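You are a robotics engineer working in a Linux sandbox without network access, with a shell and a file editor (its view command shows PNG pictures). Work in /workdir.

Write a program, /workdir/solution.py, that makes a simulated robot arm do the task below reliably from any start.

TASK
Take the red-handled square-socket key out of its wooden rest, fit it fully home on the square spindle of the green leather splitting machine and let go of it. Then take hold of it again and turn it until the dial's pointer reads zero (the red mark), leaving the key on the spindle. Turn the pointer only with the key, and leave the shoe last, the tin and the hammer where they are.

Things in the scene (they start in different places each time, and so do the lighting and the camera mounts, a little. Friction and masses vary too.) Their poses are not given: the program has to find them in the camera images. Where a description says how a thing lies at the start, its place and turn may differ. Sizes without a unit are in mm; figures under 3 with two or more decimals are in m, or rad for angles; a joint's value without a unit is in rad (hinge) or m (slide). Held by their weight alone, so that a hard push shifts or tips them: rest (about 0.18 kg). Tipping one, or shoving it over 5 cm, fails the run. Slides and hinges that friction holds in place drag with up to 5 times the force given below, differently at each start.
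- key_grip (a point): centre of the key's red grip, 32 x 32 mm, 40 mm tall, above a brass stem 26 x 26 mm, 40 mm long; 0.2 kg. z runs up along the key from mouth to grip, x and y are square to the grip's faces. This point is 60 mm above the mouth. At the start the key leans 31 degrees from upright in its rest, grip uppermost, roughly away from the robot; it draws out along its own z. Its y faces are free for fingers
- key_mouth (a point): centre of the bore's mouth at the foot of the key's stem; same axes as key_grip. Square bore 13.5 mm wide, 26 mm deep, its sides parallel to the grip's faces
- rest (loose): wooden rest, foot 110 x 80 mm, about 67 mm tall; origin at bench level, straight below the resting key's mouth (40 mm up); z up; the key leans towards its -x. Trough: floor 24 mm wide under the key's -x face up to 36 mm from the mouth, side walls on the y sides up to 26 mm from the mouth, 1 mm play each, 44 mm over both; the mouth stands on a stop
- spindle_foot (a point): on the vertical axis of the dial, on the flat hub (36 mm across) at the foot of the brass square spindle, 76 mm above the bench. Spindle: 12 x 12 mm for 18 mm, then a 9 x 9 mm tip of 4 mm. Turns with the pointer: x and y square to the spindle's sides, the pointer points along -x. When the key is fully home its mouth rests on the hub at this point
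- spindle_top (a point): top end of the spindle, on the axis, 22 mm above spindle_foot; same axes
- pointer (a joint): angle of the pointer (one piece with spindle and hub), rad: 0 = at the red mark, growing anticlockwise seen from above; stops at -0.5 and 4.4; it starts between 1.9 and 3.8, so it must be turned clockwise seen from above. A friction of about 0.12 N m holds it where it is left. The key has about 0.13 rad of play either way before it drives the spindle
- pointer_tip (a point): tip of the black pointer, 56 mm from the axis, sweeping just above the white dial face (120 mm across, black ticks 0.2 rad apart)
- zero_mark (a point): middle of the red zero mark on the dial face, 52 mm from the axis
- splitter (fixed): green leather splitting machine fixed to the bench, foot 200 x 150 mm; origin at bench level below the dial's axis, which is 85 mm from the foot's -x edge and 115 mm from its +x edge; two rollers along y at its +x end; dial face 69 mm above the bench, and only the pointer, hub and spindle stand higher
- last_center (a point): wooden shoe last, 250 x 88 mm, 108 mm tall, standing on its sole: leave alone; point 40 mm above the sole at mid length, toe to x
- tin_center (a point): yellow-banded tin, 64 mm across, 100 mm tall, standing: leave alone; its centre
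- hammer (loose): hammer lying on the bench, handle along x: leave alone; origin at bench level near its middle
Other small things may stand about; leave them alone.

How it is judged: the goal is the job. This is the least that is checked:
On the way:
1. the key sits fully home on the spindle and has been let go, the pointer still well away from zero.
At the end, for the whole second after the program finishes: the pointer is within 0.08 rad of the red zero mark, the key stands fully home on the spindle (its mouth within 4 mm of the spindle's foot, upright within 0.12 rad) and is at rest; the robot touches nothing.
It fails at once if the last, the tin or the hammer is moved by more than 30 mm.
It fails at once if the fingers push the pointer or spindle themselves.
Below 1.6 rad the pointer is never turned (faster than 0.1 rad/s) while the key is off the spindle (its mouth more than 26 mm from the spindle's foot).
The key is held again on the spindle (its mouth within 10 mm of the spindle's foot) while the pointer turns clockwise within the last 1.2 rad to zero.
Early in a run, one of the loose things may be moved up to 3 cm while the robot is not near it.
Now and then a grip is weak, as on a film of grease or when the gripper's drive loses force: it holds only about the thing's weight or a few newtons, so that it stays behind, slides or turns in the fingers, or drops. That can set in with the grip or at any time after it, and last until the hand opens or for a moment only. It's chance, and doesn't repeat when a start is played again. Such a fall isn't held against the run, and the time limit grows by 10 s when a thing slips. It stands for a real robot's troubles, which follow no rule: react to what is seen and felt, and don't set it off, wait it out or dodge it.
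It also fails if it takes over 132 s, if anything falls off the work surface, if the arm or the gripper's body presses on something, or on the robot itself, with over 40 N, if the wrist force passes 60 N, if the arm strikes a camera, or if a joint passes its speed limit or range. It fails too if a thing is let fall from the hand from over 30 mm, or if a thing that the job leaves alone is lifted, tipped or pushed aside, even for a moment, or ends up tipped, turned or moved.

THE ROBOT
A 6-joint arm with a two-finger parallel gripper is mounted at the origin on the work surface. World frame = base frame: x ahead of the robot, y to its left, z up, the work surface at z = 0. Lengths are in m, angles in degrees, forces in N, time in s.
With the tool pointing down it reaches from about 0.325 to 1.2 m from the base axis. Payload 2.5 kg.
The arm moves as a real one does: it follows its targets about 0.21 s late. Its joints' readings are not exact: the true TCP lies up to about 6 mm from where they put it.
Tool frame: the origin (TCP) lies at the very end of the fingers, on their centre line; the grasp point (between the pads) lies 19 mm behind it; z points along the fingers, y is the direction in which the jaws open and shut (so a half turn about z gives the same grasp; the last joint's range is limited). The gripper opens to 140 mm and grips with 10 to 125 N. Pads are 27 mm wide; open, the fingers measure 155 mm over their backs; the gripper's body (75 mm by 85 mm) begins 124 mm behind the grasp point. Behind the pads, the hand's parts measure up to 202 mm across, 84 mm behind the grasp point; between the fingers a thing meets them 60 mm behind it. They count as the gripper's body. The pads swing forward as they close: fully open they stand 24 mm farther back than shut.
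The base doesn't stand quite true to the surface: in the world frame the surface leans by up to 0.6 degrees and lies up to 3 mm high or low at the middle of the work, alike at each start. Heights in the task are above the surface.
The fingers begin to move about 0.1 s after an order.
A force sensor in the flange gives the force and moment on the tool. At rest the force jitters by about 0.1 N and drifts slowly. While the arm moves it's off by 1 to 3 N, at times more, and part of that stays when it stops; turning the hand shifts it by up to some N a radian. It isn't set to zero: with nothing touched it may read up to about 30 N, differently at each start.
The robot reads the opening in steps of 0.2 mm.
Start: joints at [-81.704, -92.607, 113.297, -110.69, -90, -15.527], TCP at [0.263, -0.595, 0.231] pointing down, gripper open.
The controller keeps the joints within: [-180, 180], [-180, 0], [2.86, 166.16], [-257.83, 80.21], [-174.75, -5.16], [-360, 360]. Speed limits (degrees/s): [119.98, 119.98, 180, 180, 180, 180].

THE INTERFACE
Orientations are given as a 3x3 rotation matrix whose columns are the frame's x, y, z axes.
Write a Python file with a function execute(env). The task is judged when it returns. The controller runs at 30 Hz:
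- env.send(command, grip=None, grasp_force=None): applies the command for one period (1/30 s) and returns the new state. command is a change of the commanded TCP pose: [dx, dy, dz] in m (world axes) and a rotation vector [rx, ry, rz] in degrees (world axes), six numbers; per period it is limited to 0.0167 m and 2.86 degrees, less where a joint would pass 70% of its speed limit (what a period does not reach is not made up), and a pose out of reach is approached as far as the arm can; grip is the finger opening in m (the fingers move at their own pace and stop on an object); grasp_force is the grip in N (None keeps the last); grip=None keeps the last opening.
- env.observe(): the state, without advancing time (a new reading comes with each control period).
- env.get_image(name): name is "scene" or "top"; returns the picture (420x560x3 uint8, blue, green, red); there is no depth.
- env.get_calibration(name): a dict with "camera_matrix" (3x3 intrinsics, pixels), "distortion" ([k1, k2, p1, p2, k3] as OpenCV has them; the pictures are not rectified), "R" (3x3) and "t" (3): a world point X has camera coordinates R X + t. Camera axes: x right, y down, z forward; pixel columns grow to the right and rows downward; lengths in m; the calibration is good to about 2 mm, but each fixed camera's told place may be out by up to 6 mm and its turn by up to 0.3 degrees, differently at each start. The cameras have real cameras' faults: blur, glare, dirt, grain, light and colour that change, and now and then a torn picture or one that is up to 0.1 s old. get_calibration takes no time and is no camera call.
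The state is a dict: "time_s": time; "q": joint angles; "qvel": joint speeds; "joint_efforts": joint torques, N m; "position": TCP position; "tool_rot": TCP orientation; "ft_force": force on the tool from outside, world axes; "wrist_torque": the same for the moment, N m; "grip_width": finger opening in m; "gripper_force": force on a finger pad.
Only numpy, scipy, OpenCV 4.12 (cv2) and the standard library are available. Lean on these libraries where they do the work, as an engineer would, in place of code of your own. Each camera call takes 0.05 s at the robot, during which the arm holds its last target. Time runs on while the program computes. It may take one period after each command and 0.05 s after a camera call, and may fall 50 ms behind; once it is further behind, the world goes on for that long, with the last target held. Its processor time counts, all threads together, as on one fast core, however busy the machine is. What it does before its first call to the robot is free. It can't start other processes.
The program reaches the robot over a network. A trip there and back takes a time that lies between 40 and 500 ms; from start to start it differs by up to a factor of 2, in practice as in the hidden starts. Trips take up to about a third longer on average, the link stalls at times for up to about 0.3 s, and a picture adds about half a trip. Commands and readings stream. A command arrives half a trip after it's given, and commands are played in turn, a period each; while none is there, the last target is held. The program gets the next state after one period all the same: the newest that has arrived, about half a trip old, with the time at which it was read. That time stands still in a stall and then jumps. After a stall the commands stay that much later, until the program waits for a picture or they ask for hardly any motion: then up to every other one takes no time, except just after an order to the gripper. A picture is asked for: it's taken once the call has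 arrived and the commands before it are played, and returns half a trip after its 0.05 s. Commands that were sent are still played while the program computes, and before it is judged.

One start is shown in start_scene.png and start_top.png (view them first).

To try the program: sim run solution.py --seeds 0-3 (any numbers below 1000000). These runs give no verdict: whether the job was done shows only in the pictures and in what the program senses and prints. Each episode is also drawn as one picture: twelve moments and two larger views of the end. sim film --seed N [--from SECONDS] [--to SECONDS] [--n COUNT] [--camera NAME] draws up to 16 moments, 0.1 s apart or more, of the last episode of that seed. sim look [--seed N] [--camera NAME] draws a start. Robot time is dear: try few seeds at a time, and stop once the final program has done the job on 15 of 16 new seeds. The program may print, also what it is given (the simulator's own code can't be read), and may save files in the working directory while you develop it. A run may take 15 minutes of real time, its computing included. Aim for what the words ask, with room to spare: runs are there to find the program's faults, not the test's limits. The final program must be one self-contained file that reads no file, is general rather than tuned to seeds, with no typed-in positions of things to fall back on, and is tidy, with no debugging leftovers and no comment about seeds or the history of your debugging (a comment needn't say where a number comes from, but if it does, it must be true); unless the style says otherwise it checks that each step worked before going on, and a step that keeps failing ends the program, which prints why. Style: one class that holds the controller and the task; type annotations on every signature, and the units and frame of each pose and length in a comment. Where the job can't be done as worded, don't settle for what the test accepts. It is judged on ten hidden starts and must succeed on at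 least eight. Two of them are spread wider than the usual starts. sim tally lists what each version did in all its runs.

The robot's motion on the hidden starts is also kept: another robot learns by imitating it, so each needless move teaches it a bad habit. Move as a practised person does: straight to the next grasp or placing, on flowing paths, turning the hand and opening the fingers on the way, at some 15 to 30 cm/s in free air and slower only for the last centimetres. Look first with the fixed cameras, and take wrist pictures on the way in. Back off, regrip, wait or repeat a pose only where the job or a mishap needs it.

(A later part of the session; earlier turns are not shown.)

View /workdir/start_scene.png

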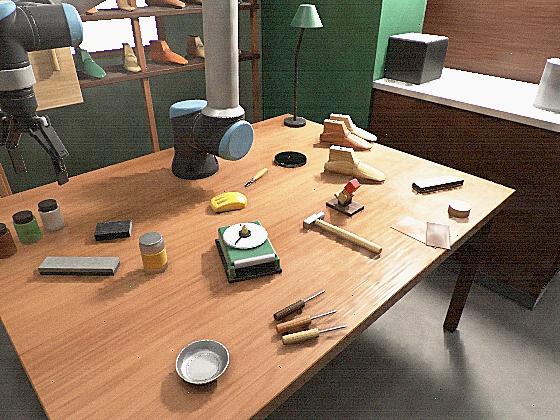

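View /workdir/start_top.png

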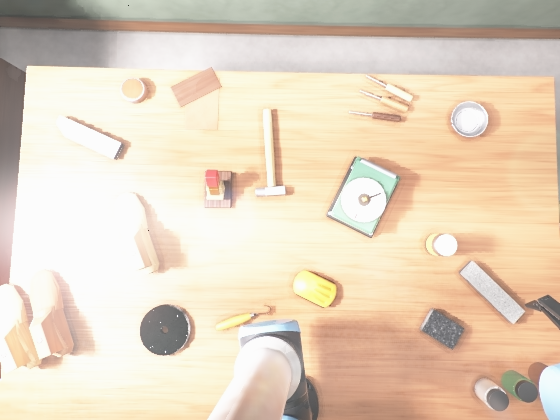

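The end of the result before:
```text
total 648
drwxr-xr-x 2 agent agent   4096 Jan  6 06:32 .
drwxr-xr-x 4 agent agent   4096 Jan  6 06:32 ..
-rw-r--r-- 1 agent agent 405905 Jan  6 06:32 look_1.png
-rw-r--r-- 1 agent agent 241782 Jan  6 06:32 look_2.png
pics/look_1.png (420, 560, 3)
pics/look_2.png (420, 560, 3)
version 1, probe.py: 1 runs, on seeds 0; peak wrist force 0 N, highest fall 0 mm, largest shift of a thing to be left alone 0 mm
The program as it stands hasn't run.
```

```bash
cd /workdir; mkdir -p looks; for s in $(seq 0 23); do for c in scene top; do f=$(sim look --seed $s --camera $c | awk '{print $2}'); mv $f looks/${c}_$s.png; done; done
python3 -c "
import cv2,numpy as np
for c,(y0,y1,x0,x1) in (('top',(70,300,110,500)),('scene',(120,350,90,480))):
  ims=[cv2.imread(f'looks/{c}_{s}.png')[y0:y1,x0:x1] for s in range(24)]
  cv2.imwrite(f'm_{c}.png',np.vstack([np.hstack(ims[i*4:i*4+4]) for i in range(6)]))"
```

View /workdir/m_top.png

View /workdir/m_scene.png

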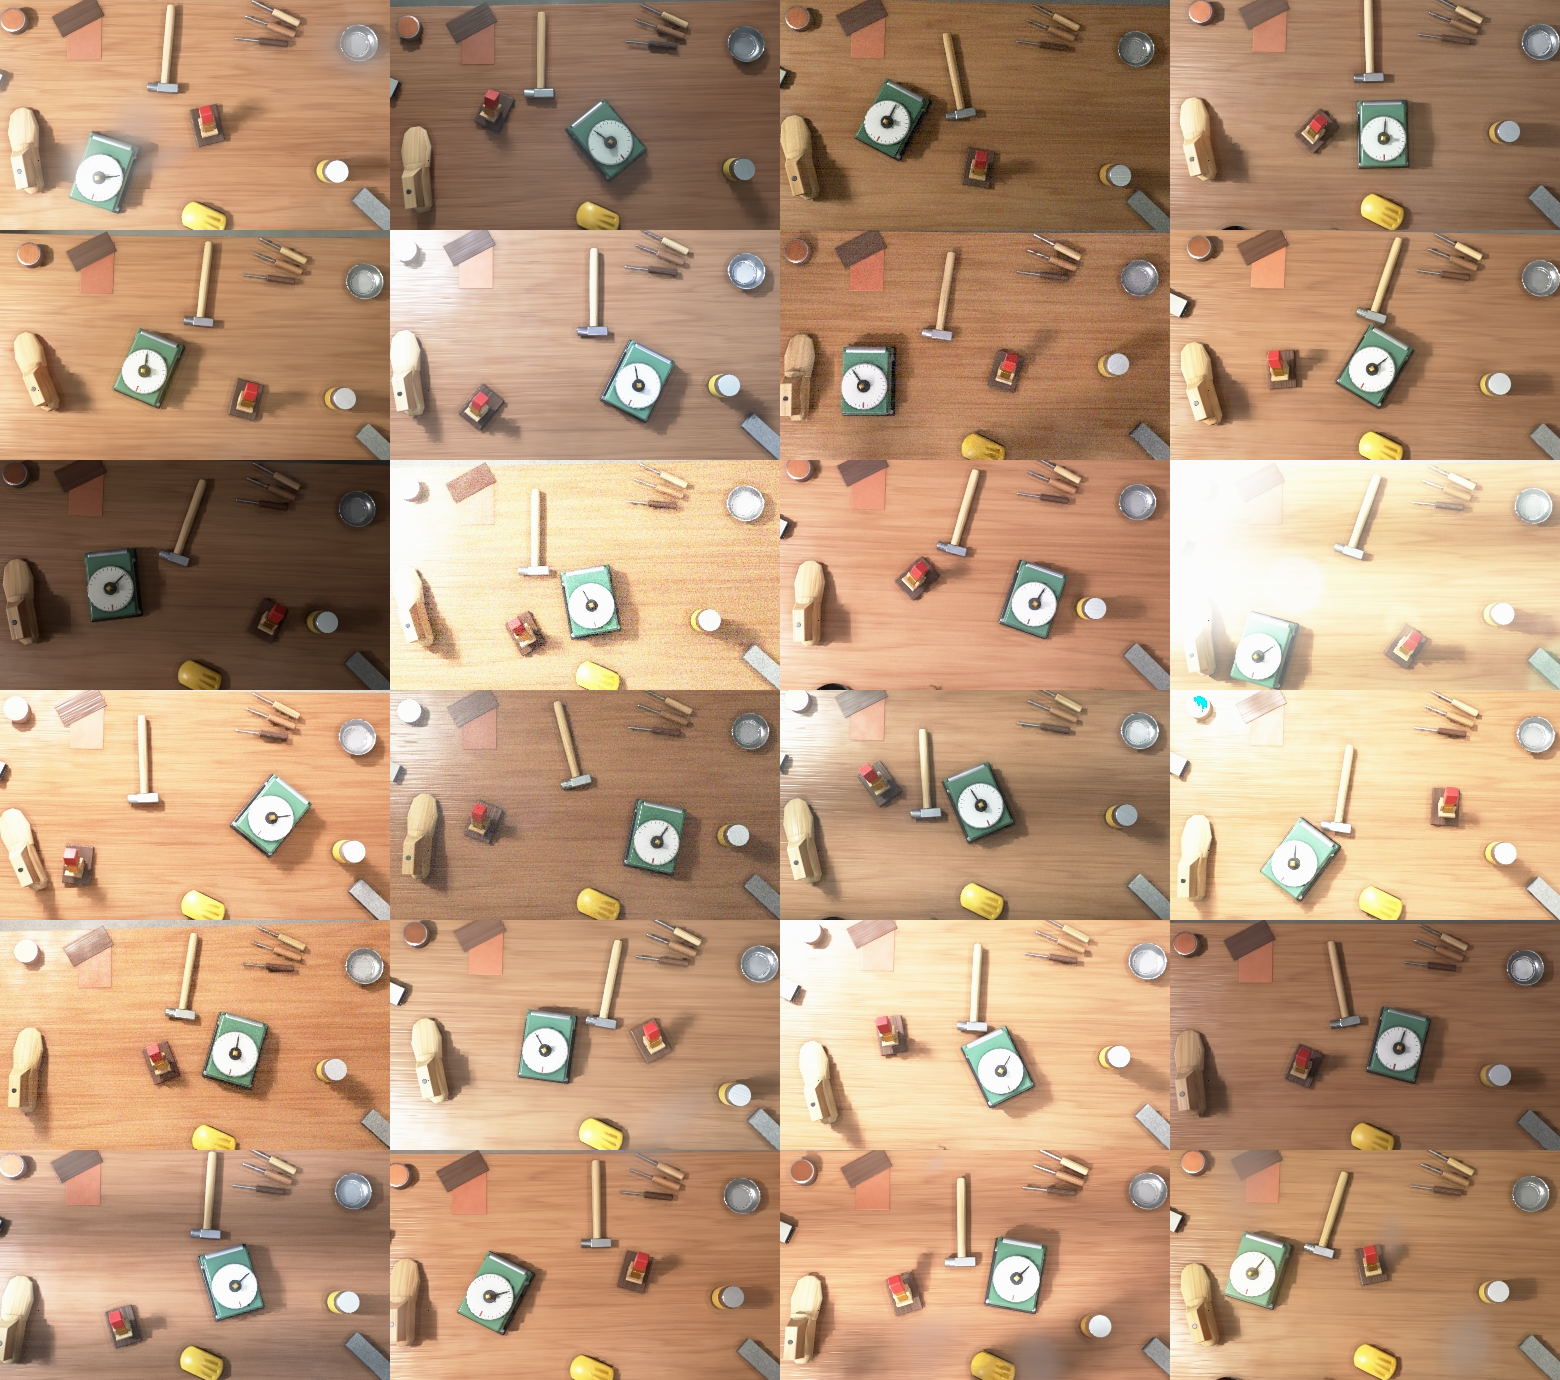

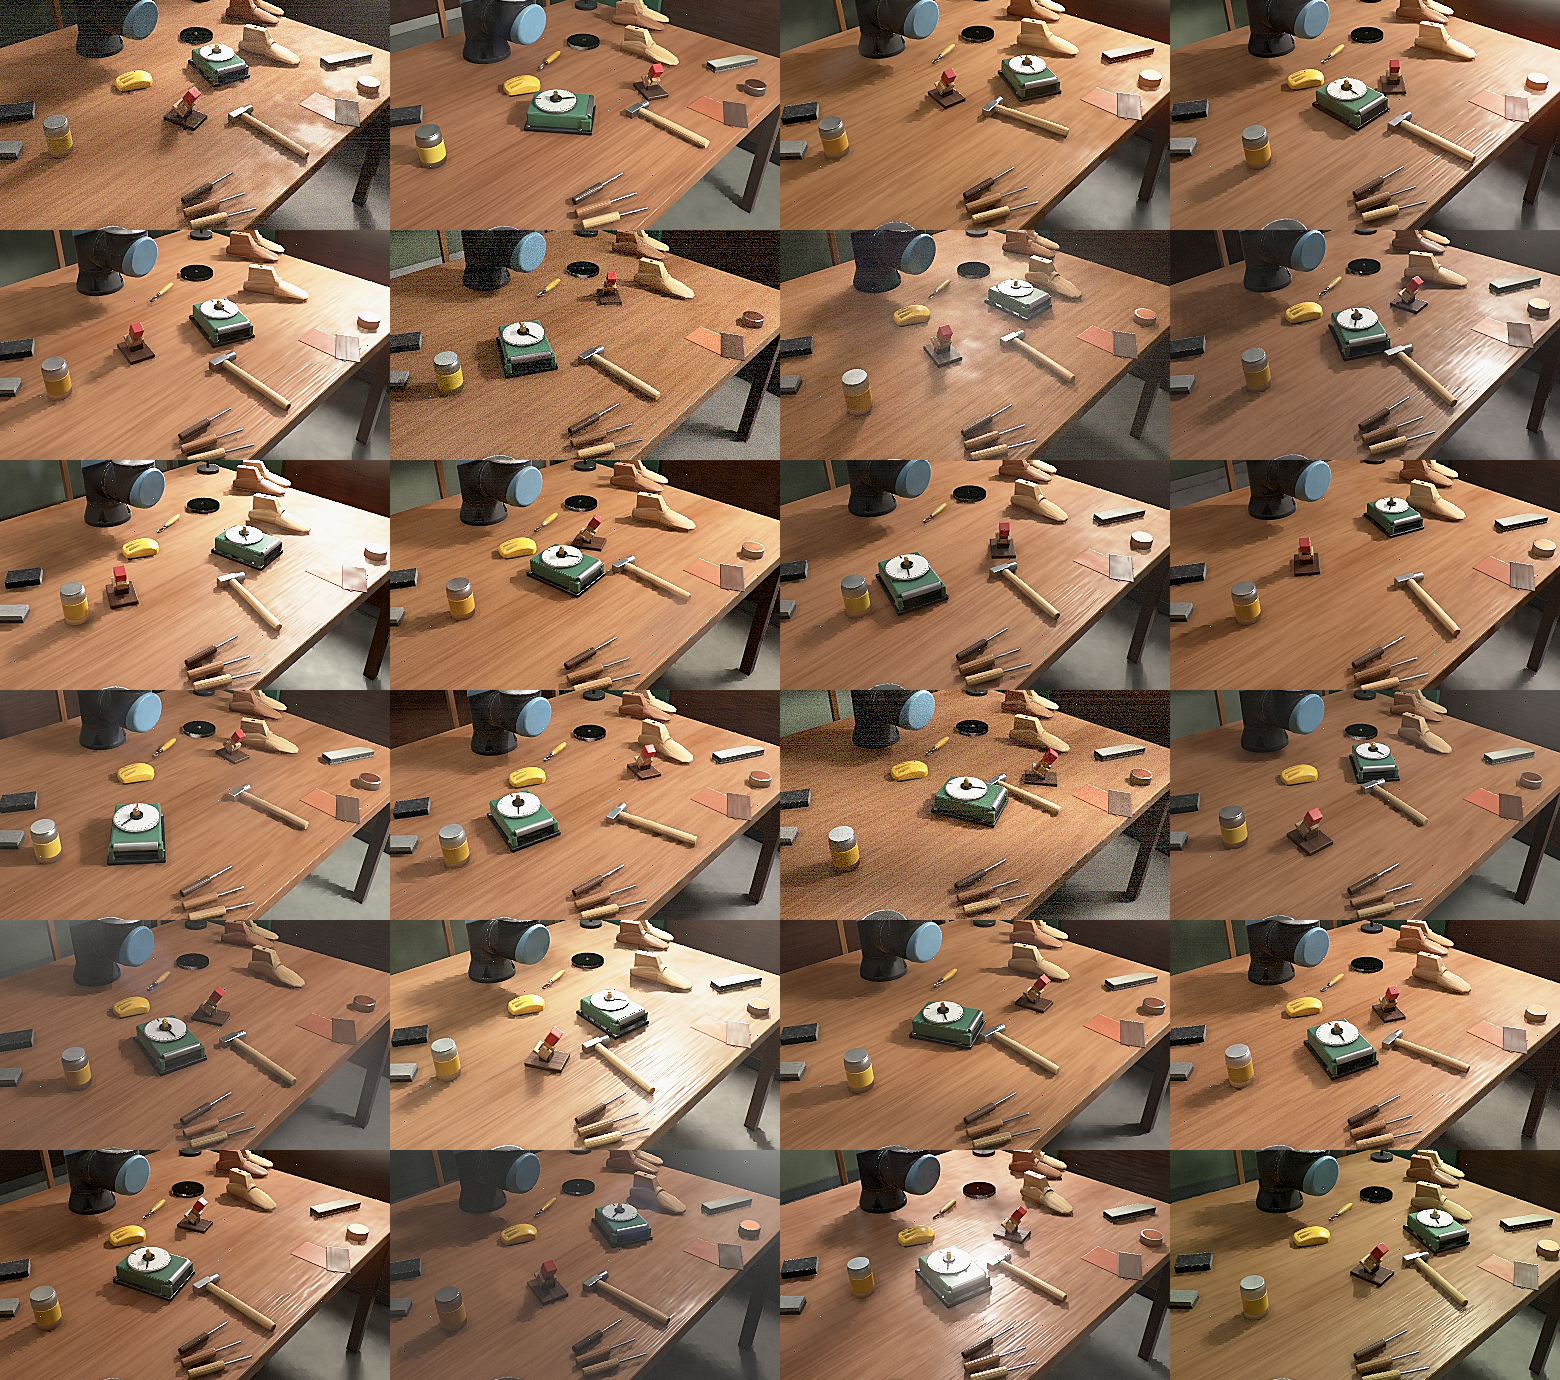

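```bash
cd /workdir; cat > probe.py <<'E'
import numpy as np, pickle, time, os
def execute(env):
    d={'cal':{n:env.get_calibration(n) for n in('scene','top')},'s':env.observe(),'im':{'scene':[],'top':[]}}
    for i in range(2):
        for n in('scene','top'):
            d['im'][n].append(env.get_image(n))
    print(env.observe()['time_s'],d['s']['ft_force'],[(-c['R'].T@c['t']).round(3) for c in d['cal'].values()],[c['camera_matrix'][0,0] for c in d['cal'].values()])
    pickle.dump(d,open(f'/workdir/data/p{SEED}.pkl','wb'))
E
for s in 1 3 8 9 11 12 22; do (cat probe.py; echo "SEED=$s") > pr.py; sim run pr.py --seeds $s | grep -v peaks; done
python3 -c "
import cv2,numpy as np,pickle
o=[]
for s,(a,b),(c,d) in((1,(330,210),(258,228)),(3,(324,205),(268,220)),(12,(382,198),(228,255))):
  D=pickle.load(open(f'data/p{s}.pkl','rb'))
  t=np.mean(D['im']['top'],0)[b-50:b+50,a-50:a+50];sc=np.mean(D['im']['scene'],0)[d-40:d+40,c-50:c+50]
  o.append(cv2.resize(np.vstack([t,sc]),None,fx=6,fy=6,interpolation=cv2.INTER_CUBIC))
cv2.imwrite('z.png',np.hstack(o))"
```

View /workdir/z.png

```text
seed 1: ran (3.15 s)
  printed:
    1.7083 [  1.6695963  -12.01876147  -5.27361595] [array([ 1.317, -0.802,  0.689]), array([ 0.471, -0.053,  1.266])] [np.float64(404.2675), np.float64(428.05)]
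1 run
seed 3: ran (4.0 s)
  printed:
    2.5083 [5.87760584 0.24066599 1.06512915] [array([ 1.333, -0.788,  0.713]), array([ 0.496, -0.053,  1.271])] [np.float64(404.2675), np.float64(428.05)]
1 run
seed 8: ran (4.1 s)
  printed:
    2.6167 [-0.37947558  0.25439284 10.52433033] [array([ 1.346, -0.78 ,  0.687]), array([ 0.502, -0.045,  1.262])] [np.float64(404.2675), np.float64(428.05)]
1 run
seed 9: ran (2.93 s)
  printed:
    1.5167 [-6.31562615 -4.19628818 -8.7272855 ] [array([ 1.322, -0.771,  0.698]), array([ 0.482, -0.054,  1.27 ])] [np.float64(404.2675), np.float64(428.05)]
1 run
seed 11: ran (2.87 s)
  printed:
    1.45 [-9.65348329  6.30773027 -7.56958154] [array([ 1.309, -0.762,  0.711]), array([ 0.479, -0.061,  1.276])] [np.float64(404.2675), np.float64(428.05)]
1 run
seed 12: ran (3.33 s)
  printed:
    1.8833 [ 5.5857059  15.92017066 -4.09719041] [array([ 1.32 , -0.773,  0.722]), array([ 0.49 , -0.045,  1.257])] [np.float64(404.2675), np.float64(428.05)]
1 run
seed 22: ran (3.2 s)
  printed:
    1.7667 [ -5.15374424 -13.28743943 -23.37086323] [array([ 1.327, -0.762,  0.719]), array([ 0.476, -0.065,  1.242])] [np.float64(404.2675), np.float64(428.05)]
1 run
[ WARN:0@0.118] global loadsave.cpp:1063 imwrite_ Unsupported depth image for selected encoder is fallbacked to CV_8U.
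```

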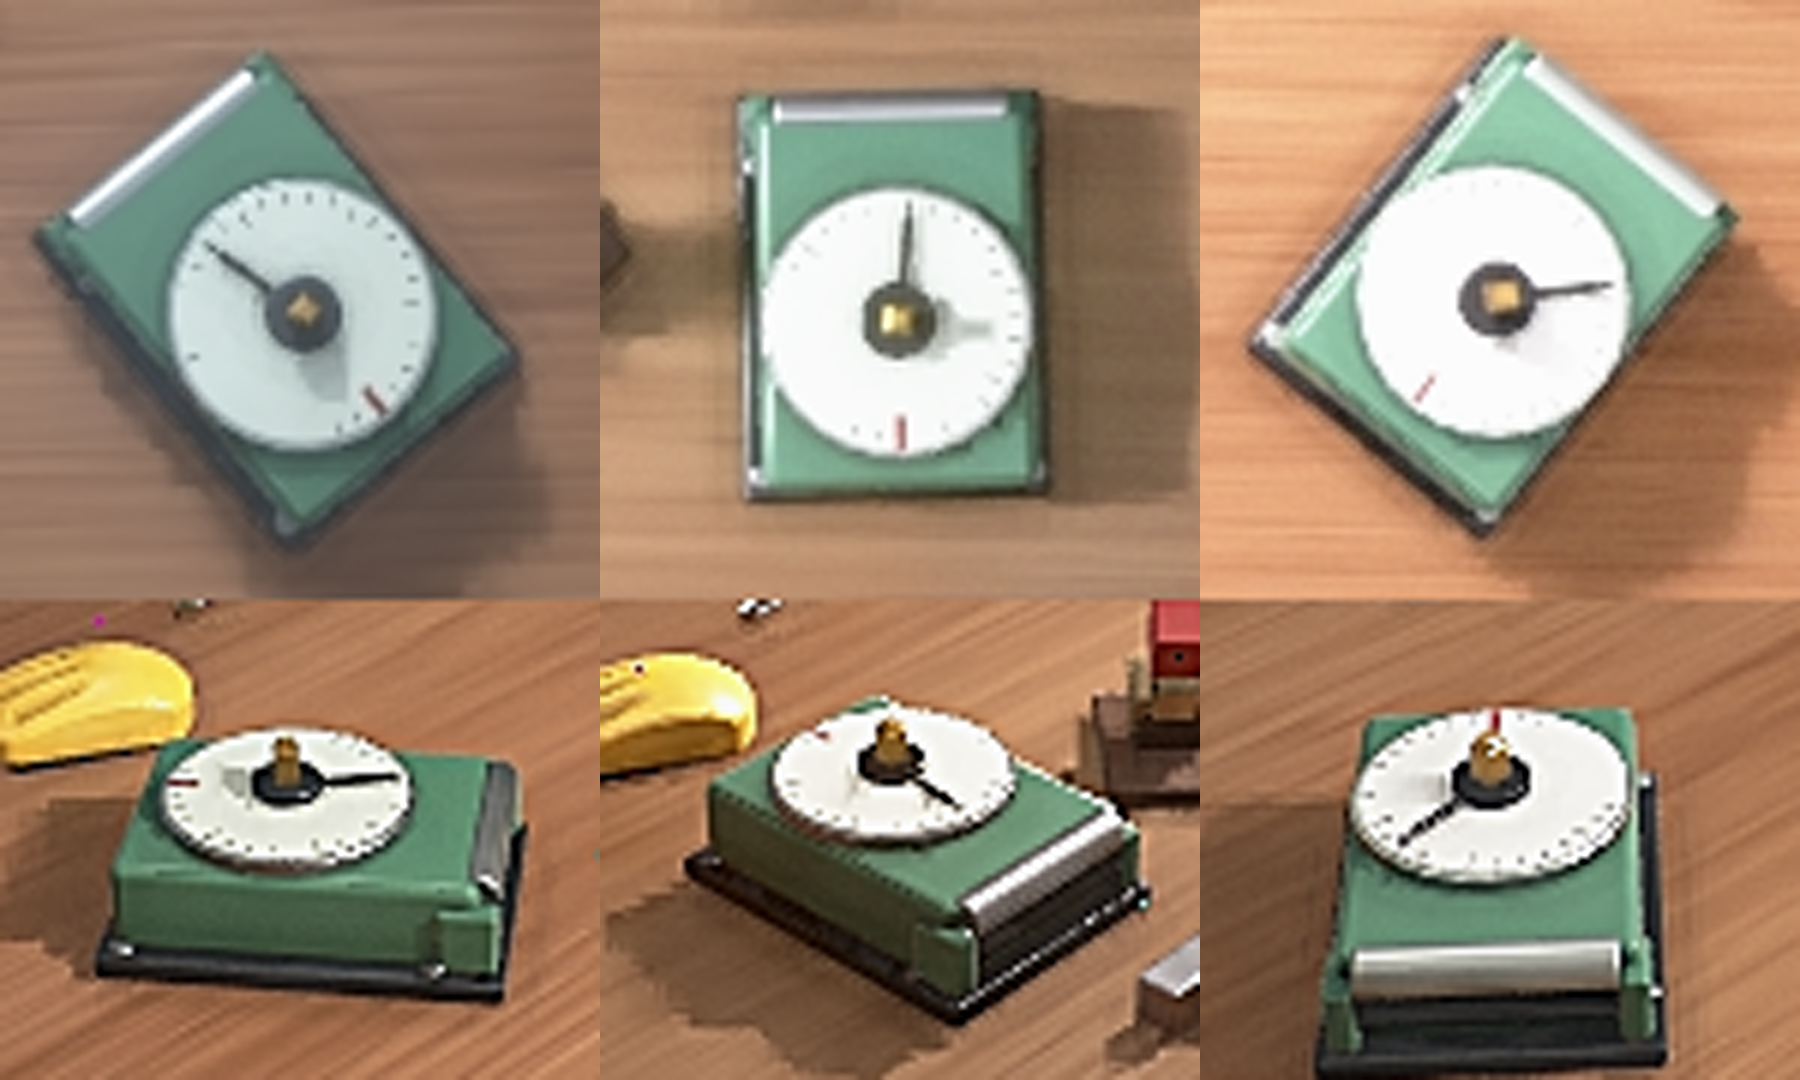

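```bash
cd /workdir; python3 -c "
import cv2,numpy as np,pickle
o=[]
for s,(a,b),(c,d) in((1,(213,179),(352,203)),(3,(256,199),(313,198)),(12,(187,234),(324,176)),(8,(380,228),(211,246)),(22,(232,213),(324,192))):
  D=pickle.load(open(f'data/p{s}.pkl','rb'))
  t=np.mean(D['im']['top'],0)[b-26:b+26,a-26:a+26];sc=np.mean(D['im']['scene'],0)[d-26:d+26,c-26:c+26]
  o.append(cv2.resize(np.vstack([t,sc]).astype('uint8'),None,fx=7,fy=7,interpolation=cv2.INTER_CUBIC))
cv2.imwrite('z.png',np.hstack(o))"
```

View /workdir/z.png

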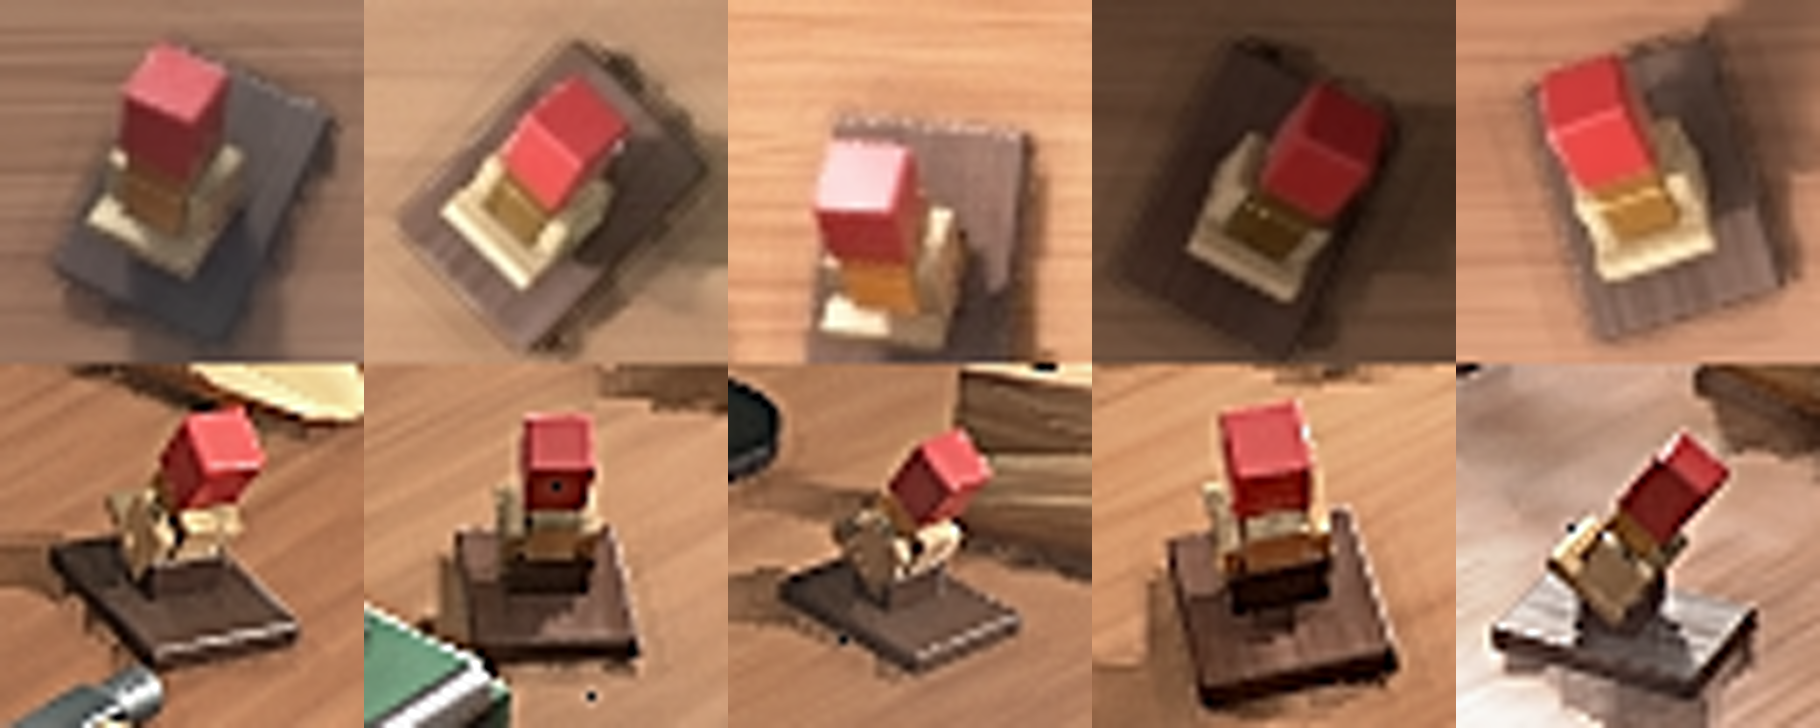

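```bash
cd /workdir; cat > vis.py <<'E'
import numpy as np, cv2, pickle, time
from scipy.spatial.transform import Rotation as Rot
cv2.setNumThreads(1)
SS=6
LEAN=np.radians(31)
def pose(p=(0,0,0),rv=(0,0,0)):
    T=np.eye(4);T[:3,:3]=cv2.Rodrigues(np.array(rv,float))[0];T[:3,3]=p;return T
def apply(T,P): return P@T[:3,:3].T+T[:3,3]
def project(cam,P):
    c=P@cam['R'].T+cam['t'];x,y=c[...,0]/c[...,2],c[...,1]/c[...,2]
    k1,k2,p1,p2,k3=cam['distortion'];r=x*x+y*y;g=1+r*(k1+r*(k2+r*k3));K=cam['camera_matrix']
    return np.stack([K[0,0]*(x*g+2*p1*x*y+p2*(r+2*x*x))+K[0,2],K[1,1]*(y*g+p1*(r+2*y*y)+2*p2*x*y)+K[1,2]],-1)
def eye(cam): return -cam['R'].T@cam['t']
def prism(o,z0,z1): return np.vstack([np.c_[o,np.full(len(o),z)] for z in(z0,z1)])/1000
def box(x0,x1,y0,y1,z0,z1): return prism(np.array([[x0,y0],[x1,y0],[x1,y1],[x0,y1]],float),z0,z1)
def disc(r,z0,z1,n=32):
    a=np.arange(n)*2*np.pi/n;return prism(r*np.c_[np.cos(a),np.sin(a)],z0,z1)
def paint(cam,solids,win):
    x0,y0,w,h=win
    L=np.zeros((h*SS,w*SS),np.uint8)
    uv=np.rint(((project(cam,np.vstack(solids))-(x0,y0)+.5)*SS-.5)*16).astype(np.int32)
    k=0
    for i,s in enumerate(solids):
        n=len(s)//2;u=uv[k:k+2*n];k+=2*n
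        if n>4:
            cv2.fillConvexPoly(L,cv2.convexHull(u),6*i+1,shift=4);F=[(4,u[n:]),(5,u[n-1::-1])]
        else: F=enumerate(u[FACES])
        for j,f in F:
            if cv2.contourArea(np.ascontiguousarray(f),True)<0: cv2.fillConvexPoly(L,np.ascontiguousarray(f),6*i+1+j,shift=4)
    return L
FACES=np.array([[0,1,5,4],[1,2,6,5],[2,3,7,6],[3,0,4,7],[4,5,6,7],[3,2,1,0]])
BLUR=0.6
def cover(L,n):
    h,w=L.shape[0]//SS,L.shape[1]//SS
    idx=(np.arange(h).repeat(SS)[:,None]*w+np.arange(w).repeat(SS))*n+L
    C=np.bincount(idx.ravel(),minlength=h*w*n).reshape(h,w,n).astype(np.float32)/SS**2
    used=np.flatnonzero(C.sum((0,1))>0)
    return cv2.GaussianBlur(np.ascontiguousarray(C[...,used]),(5,5),BLUR).reshape(h*w,-1),used
def shade(L,col):
    lut=np.zeros((256,1,3),np.uint8);lut[:len(col),0]=np.clip(col,0,255)
    im=cv2.LUT(cv2.merge([L]*3),lut)
    return cv2.GaussianBlur(cv2.resize(im,None,fx=1/SS,fy=1/SS,interpolation=cv2.INTER_AREA).astype(np.float32),(5,5),BLUR).reshape(-1,3)
def window(cam,P,m):
    uv=project(cam,P);lo=np.maximum(np.floor(uv.min(0))-m,0).astype(int);hi=np.minimum(np.ceil(uv.max(0))+m+1,(560,420)).astype(int)
    return (*lo,*(hi-lo))
def fit(views,model,p,step,sig,focus,iters=8,margin=3,dbg=None):
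    """model(p,name)->solids ; focus: indices of solids whose surroundings count"""
    p=np.array(p,float);p0=p.copy();step=np.array(step,float);sig=np.array(sig,float)
    for it in range(iters):
        H=np.diag((step/sig)**2);g=-H@((p-p0)/step);info=[]
        for name,(cam,img) in views.items():
            S=model(p,name);win=window(cam,np.vstack([S[i] for i in focus]),margin);x0,y0,w,h=win
            I=img[y0:y0+h,x0:x0+w].reshape(-1,3).astype(np.float32)
            m=paint(cam,[S[i] for i in focus],win)[SS//2::SS,SS//2::SS]>0
            m=cv2.dilate(m.astype(np.uint8),cv2.getStructuringElement(cv2.MORPH_ELLIPSE,(2*margin+1,)*2)).ravel()>0
            L=paint(cam,S,win);n=6*len(S)+1;C,used=cover(L,n);C=C[m];Im=I[m];W=np.ones(len(C),np.float32)
            mean=Im.mean(0)
            for _ in range(3):
                CW=C.T*W;A=np.linalg.inv(CW@C+0.05*np.eye(len(used)))
                col=mean+A@(CW@(Im-mean));r=Im-C@col;e=(r**2).sum(1)
                s2=np.median(e)+12;W=1/(1+e/(4*s2))
            full=np.tile(mean,(n,1));full[used]=col
            base=shade(L,full)
            J=[]
            for d in np.diag(step):
                S2=model(p+d,name);S3=model(p-d,name)
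                if all(np.array_equal(a,b) for a,b in zip(S,S2)): J.append(np.zeros_like(r));continue
                j=(shade(paint(cam,S2,win),full)-shade(paint(cam,S3,win),full))[m]/2
                J.append(j-C@(A@(CW@j)))
            J=np.array(J).reshape(len(p),-1);JW=J*np.repeat(W,3)/(4*s2)
            H=H+JW@J.T;g=g+JW@r.ravel()
            info.append(1-np.mean(np.log1p(e/(4*s2)))*0-np.sum(W*e)/np.sum(W*((Im-mean)**2).sum(1)))
            if dbg is not None: dbg[name]=(I.reshape(h,w,3),(base*m[:,None]).reshape(h,w,3),np.sqrt(s2))
        d=np.linalg.solve(H,g);p+=np.clip(d*1.3,-4,4)*step
        if abs(d).max()<0.08:break
    return p,np.sqrt(np.diag(np.linalg.inv(H)))*step,info,it
def rectify(cam,img,z,xs,ys):
    X,Y=np.meshgrid(xs,ys,indexing='ij');uv=project(cam,np.stack([X,Y,np.full_like(X,z)],-1)).astype(np.float32)
    return cv2.remap(img,uv,None,cv2.INTER_LINEAR,borderMode=cv2.BORDER_REPLICATE)
def load(s):
    D=pickle.load(open(f'data/p{s}.pkl','rb'))
    return {n:(D['cal'][n],D['im'][n][0]) for n in('top','scene')}
E
cat > t1.py <<'E'
from vis import *
import sys
o=[]
for s in (0,1,3,8,9,11,12,22):
    V=load(s);t=time.time()
    h=.004;xs=np.arange(.25,1.05,h);ys=np.arange(-.6,.6,h)
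    g=np.arange(-18,19)*4;r=np.hypot(*np.meshgrid(g,g))
    T1=np.where(r<18,-2,np.where(r<60,1,-1)).astype('f');T2=(r>60).astype('f')
    sc=0
    for n,(c,im) in V.items():
        R=rectify(c,im,.069,xs,ys).astype('f')
        sc=sc+cv2.matchTemplate(R.mean(2),T1,cv2.TM_CCOEFF_NORMED)
        gr=(R[...,1]-R[...,2])/(R[...,1]+R[...,2]+30)
        sc=sc+np.clip(cv2.blur(np.clip(gr,-.05,.1),(37,37))[18:-18,18:-18]*10,-1,.3)
    i,j=np.unravel_index(sc.argmax(),sc.shape);d=np.array([xs[i+18],ys[j+18]]);b=sc.max();sc[max(i-15,0):i+15,max(j-15,0):j+15]=-9
    red=[]
    for n,(c,im) in V.items():
        f=cv2.GaussianBlur(im,(0,0),1.5).astype('f');q=(f[...,2]-2*f[...,1]+f[...,0])/(f.max(2)+30)
        red.append(cv2.blur(rectify(c,q,.091,xs,ys),(5,5)))
    k=np.minimum(*red);i,j=np.unravel_index(k.argmax(),k.shape);kb=k.max();rr=[a[i,j] for a in red];k[max(i-15,0):i+15,max(j-15,0):j+15]=-9
    print(s,d.round(3),round(b,2),round(sc.max(),2),'key',round(xs[i],3),round(ys[j],3),np.round([kb,k.max()]+rr,2),round(time.time()-t,3))
    pickle.dump((d,np.array([xs[i],ys[j]])),open(f'data/c{s}.pkl','wb'))
E
python3 t1.py; ls data
```

```text
0 [0.45  0.208] 1.22 0.82 key 0.606 -0.088 [0.46 0.11 0.47 0.46] 0.075
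1 [ 0.542 -0.116] 1.79 0.71 key 0.658 0.22 [0.46 0.11 0.46 0.49] 0.084
3 [ 0.538 -0.08 ] 1.8 0.68 key 0.578 0.096 [0.47 0.08 0.54 0.47] 0.052
8 [0.578 0.168] 1.45 0.57 key 0.526 -0.292 [0.49 0.13 0.54 0.49] 0.054
9 [ 0.538 -0.064] 1.59 0.78 key 0.482 0.136 [0.38 0.12 0.38 0.5 ] 0.053
11 [0.39  0.268] 1.64 0.84 key 0.426 -0.16 [0.39 0.07 0.39 0.47] 0.052
12 [ 0.59  -0.268] 1.53 0.75 key 0.462 0.284 [0.42 0.11 0.42 0.42] 0.056
22 [ 0.574 -0.148] 1.54 0.56 key 0.558 0.184 [0.53 0.14 0.56 0.53] 0.052
c0.pkl
c1.pkl
c11.pkl
c12.pkl
c22.pkl
c3.pkl
c8.pkl
c9.pkl
p0.pkl
p1.pkl
p11.pkl
p12.pkl
p22.pkl
p3.pkl
p8.pkl
p9.pkl
```

```bash
cd /workdir; cat > t2.py <<'E'
from vis import *
def machine(x,y,yaw,ptr,g=None):
    g=GM if g is None else g
    T=pose((x,y,0),(0,0,yaw));P=pose((x,y,0),(0,0,ptr))
    body=[box(-85,115,-75,75,0,g[0]),box(g[1],g[2],-g[3],g[3],g[0],g[4]),box(g[5],g[6],-g[7],g[7],g[8],g[9]),disc(60,g[4],69,48),box(-g[10],-g[11],-2,2,69,69.3)]
    top=[box(-56,-16,-g[12],g[12],g[13]-1,g[13]+1),disc(18,70,76,24),box(-6,6,-6,6,76,94),box(-4.5,4.5,-4.5,4.5,94,98)]
    return [apply(T,s) for s in body]+[apply(P,s) for s in top]
GM=np.array([12,-75,90,62,65,90,112,55,40,62,59,45,2,72.])
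KEY=[box(-13,13,-13,13,0,40),box(-16,16,-16,16,40,80)]
GR=np.array([-65,10,-20,15,20,8,10,22.])
def rest(cam,x,y,z,yaw,g=None):
    g=GR if g is None else g
    T=pose((x,y,z),(0,0,yaw))@pose((.06*np.sin(LEAN),0,0));K=T@pose((0,0,.04),(0,-LEAN,0))
    e=apply(np.linalg.inv(K),eye(cam))
    walls=[box(-13-g[5],g[7]-9,14,22,0,26),box(-13-g[5],g[7]-9,-22,-14,0,26)]
    if e[1]>0:walls=walls[::-1]
    floor=box(-13-g[5],-13,-12,12,0,36);stop=box(-13-g[5],g[7],-22,22,-g[6],0)
    mid=[floor,KEY[0]] if e[0]>-.013 else [KEY[0],floor]
    S=[apply(T,box(g[0],g[0]+110,-40,40,0,g[1])),apply(T,box(g[2],g[3],-g[4],g[4],g[1],30))]
    return S+[apply(K,s) for s in [stop,walls[0],*mid,walls[1],KEY[1]]]
def show(dbg): 
    return np.hstack([cv2.resize(np.clip(a,0,255).astype('uint8'),(230,230),interpolation=cv2.INTER_CUBIC) for n in dbg for a in dbg[n][:2]])
def coarse_m(V,d):
    a=np.arange(120)*np.pi/60
    def samp(c,im,r,z):
        P=np.stack([d[0]+np.outer(np.cos(a),r),d[1]+np.outer(np.sin(a),r),np.full((120,len(r)),z)],-1)
        return cv2.remap(im,project(c,P).astype('f'),None,cv2.INTER_LINEAR).astype('f')
    c,im=V['top']
    ptr=a[samp(c,im,np.linspace(.028,.045,8),.072).mean((1,2)).argmin()]+np.pi
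    gr=0
    for c,im in V.values():
        s=samp(c,im,np.linspace(.066,.11,12),.065);gr=gr+np.clip((s[...,1]-s[...,2])/(s[...,1]+s[...,2]+30),0,.05).mean(1)
    return np.angle(gr@np.exp(1j*a)),ptr
if __name__=='__main__':
  o=[];gs=[];gk=[]
  for s in (0,1,3,8,9,11,12,22):
    V=load(s);d,k=pickle.load(open(f'data/c{s}.pkl','rb'));dbg={};t=time.time()
    yaw,ptr=coarse_m(V,d)
    m=lambda p,n:machine(*(p[:2] if n=='top' else p[2:4]),p[4],p[5],p[6:] if len(p)>6 else None)
    p,sd,info,it=fit(V,m,[*d,*d,yaw,ptr],[.0015]*4+[.02,.05],[1]*6,[0,1],dbg=dbg,iters=12)
    print(s,np.round([yaw,ptr],2),p.round(4),sd.round(4),np.round(info,2),it,round(time.time()-t,2))
    p2,*_=fit(V,m,[*p,*GM],[.0015]*4+[.02,.05]+[1]*14,[1]*6+[5]*14,[0,1],dbg=dbg);gs.append(p2[6:])
    row=show(dbg);t=time.time()
    m=lambda p,n:rest(V[n][0],*(p[:2] if n=='top' else p[2:4]),0,p[4],p[5:] if len(p)>5 else None)
    p,sd,info,it=fit(V,m,[*k,*k,np.pi],[.0015]*4+[.05],[1]*5,[0,7],dbg=dbg,iters=20)
    print('   ',p.round(4),sd.round(4),np.round(info,2),it,round(time.time()-t,2))
    p2,*_=fit(V,m,[*p,*GR],[.0015]*4+[.05]+[1]*8,[1]*5+[5]*8,[0,7],dbg=dbg);gk.append(p2[5:])
    o.append(np.hstack([row,show(dbg)]))
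  print(np.median(gs,0).round(1),np.std(gs,0).round(1));print(np.median(gk,0).round(1),np.std(gk,0).round(1))
  cv2.imwrite('z.png',np.vstack(o))
E
OMP_NUM_THREADS=1 python3 t2.py
```

View /workdir/z.png

```text
0 [-0.84  7.96] [ 0.4516  0.2094  0.4354  0.2198 -0.6841  7.9344] [0.0002 0.0002 0.0005 0.0004 0.0036 0.0079] [0.89 0.82] 11 0.55
    [ 0.6077 -0.0881  0.6011 -0.0754  3.3836] [0.0004 0.0003 0.0003 0.0003 0.0076] [0.68 0.77] 8 0.16
1 [0.09 4.24] [ 0.5381 -0.1108  0.5437 -0.1217  0.4996  4.079 ] [0.0002 0.0002 0.0003 0.0002 0.0047 0.0078] [0.89 0.88] 11 0.51
    [0.6633 0.2157 0.6665 0.2086 2.7004] [0.0003 0.0003 0.0004 0.0004 0.0064] [0.78 0.85] 14 0.3
3 [-0.21  9.32] [ 0.536  -0.0816  0.5432 -0.0846  0.0473  9.3358] [0.0001 0.0001 0.0002 0.0002 0.0019 0.0052] [0.95 0.95] 11 0.52
    [0.5777 0.098  0.5889 0.0939 3.4335] [0.0006 0.0006 0.0007 0.001  0.0146] [0.56 0.7 ] 19 0.38
8 [-0.72  8.64] [ 0.572   0.1728  0.5802  0.1684 -0.8587  8.6572] [0.0001 0.0002 0.0005 0.0005 0.006  0.0081] [0.89 0.83] 11 0.54
    [ 0.5133 -0.2902  0.5229 -0.29    2.6971] [0.0002 0.0002 0.0003 0.0003 0.0053] [0.88 0.85] 19 0.42
9 [-0.53  3.61] [ 0.5415 -0.0631  0.5275 -0.0595 -0.3458  3.6059] [0.0003 0.0003 0.0004 0.0004 0.0065 0.0199] [0.61 0.82] 11 0.56
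    [0.4838 0.1371 0.4683 0.1509 3.6499] [0.0004 0.0004 0.0004 0.0003 0.0073] [0.6  0.91] 19 0.39
11 [-0.83  8.43] [ 0.3904  0.2677  0.3848  0.2719 -0.6219  8.4185] [0.0002 0.0002 0.0006 0.0006 0.0041 0.0113] [0.77 0.82] 11 0.53
    [ 0.4197 -0.1614  0.4333 -0.1657  2.8128] [0.0006 0.0006 0.0004 0.0004 0.0099] [0.39 0.82] 19 0.33
12 [-0.39  7.8 ] [ 0.5826 -0.2622  0.5934 -0.2708 -0.6616  7.9787] [0.0001 0.0001 0.0002 0.0001 0.0016 0.006 ] [0.94 0.92] 11 0.51
    [0.4665 0.2846 0.4777 0.2756 3.1151] [0.0003 0.0003 0.0006 0.0006 0.0085] [0.68 0.79] 15 0.24
22 [-0.38  8.64] [ 0.5748 -0.1478  0.5794 -0.1453 -0.1859  8.6089] [0.0001 0.0001 0.0002 0.0002 0.0021 0.0048] [0.94 0.92] 11 0.45
    [0.5612 0.1779 0.5556 0.1892 3.4558] [0.0002 0.0002 0.0005 0.0004 0.0063] [0.84 0.72] 13 0.22
[ 10.8 -74.3  96.   62.6  62.3  92.8 108.4  56.2  40.4  60.2  62.   45.
   1.5  72.1] [ 6.7  5.2  4.9  3.7  9.7 12.3  7.   2.2  8.   6.8  3.   1.   0.7  1.9]
[-62.6  12.3 -21.1  17.5  25.6   6.5  10.   24.1] [4.3 2.4 4.7 6.7 3.9 4.  4.3 4.7]
```

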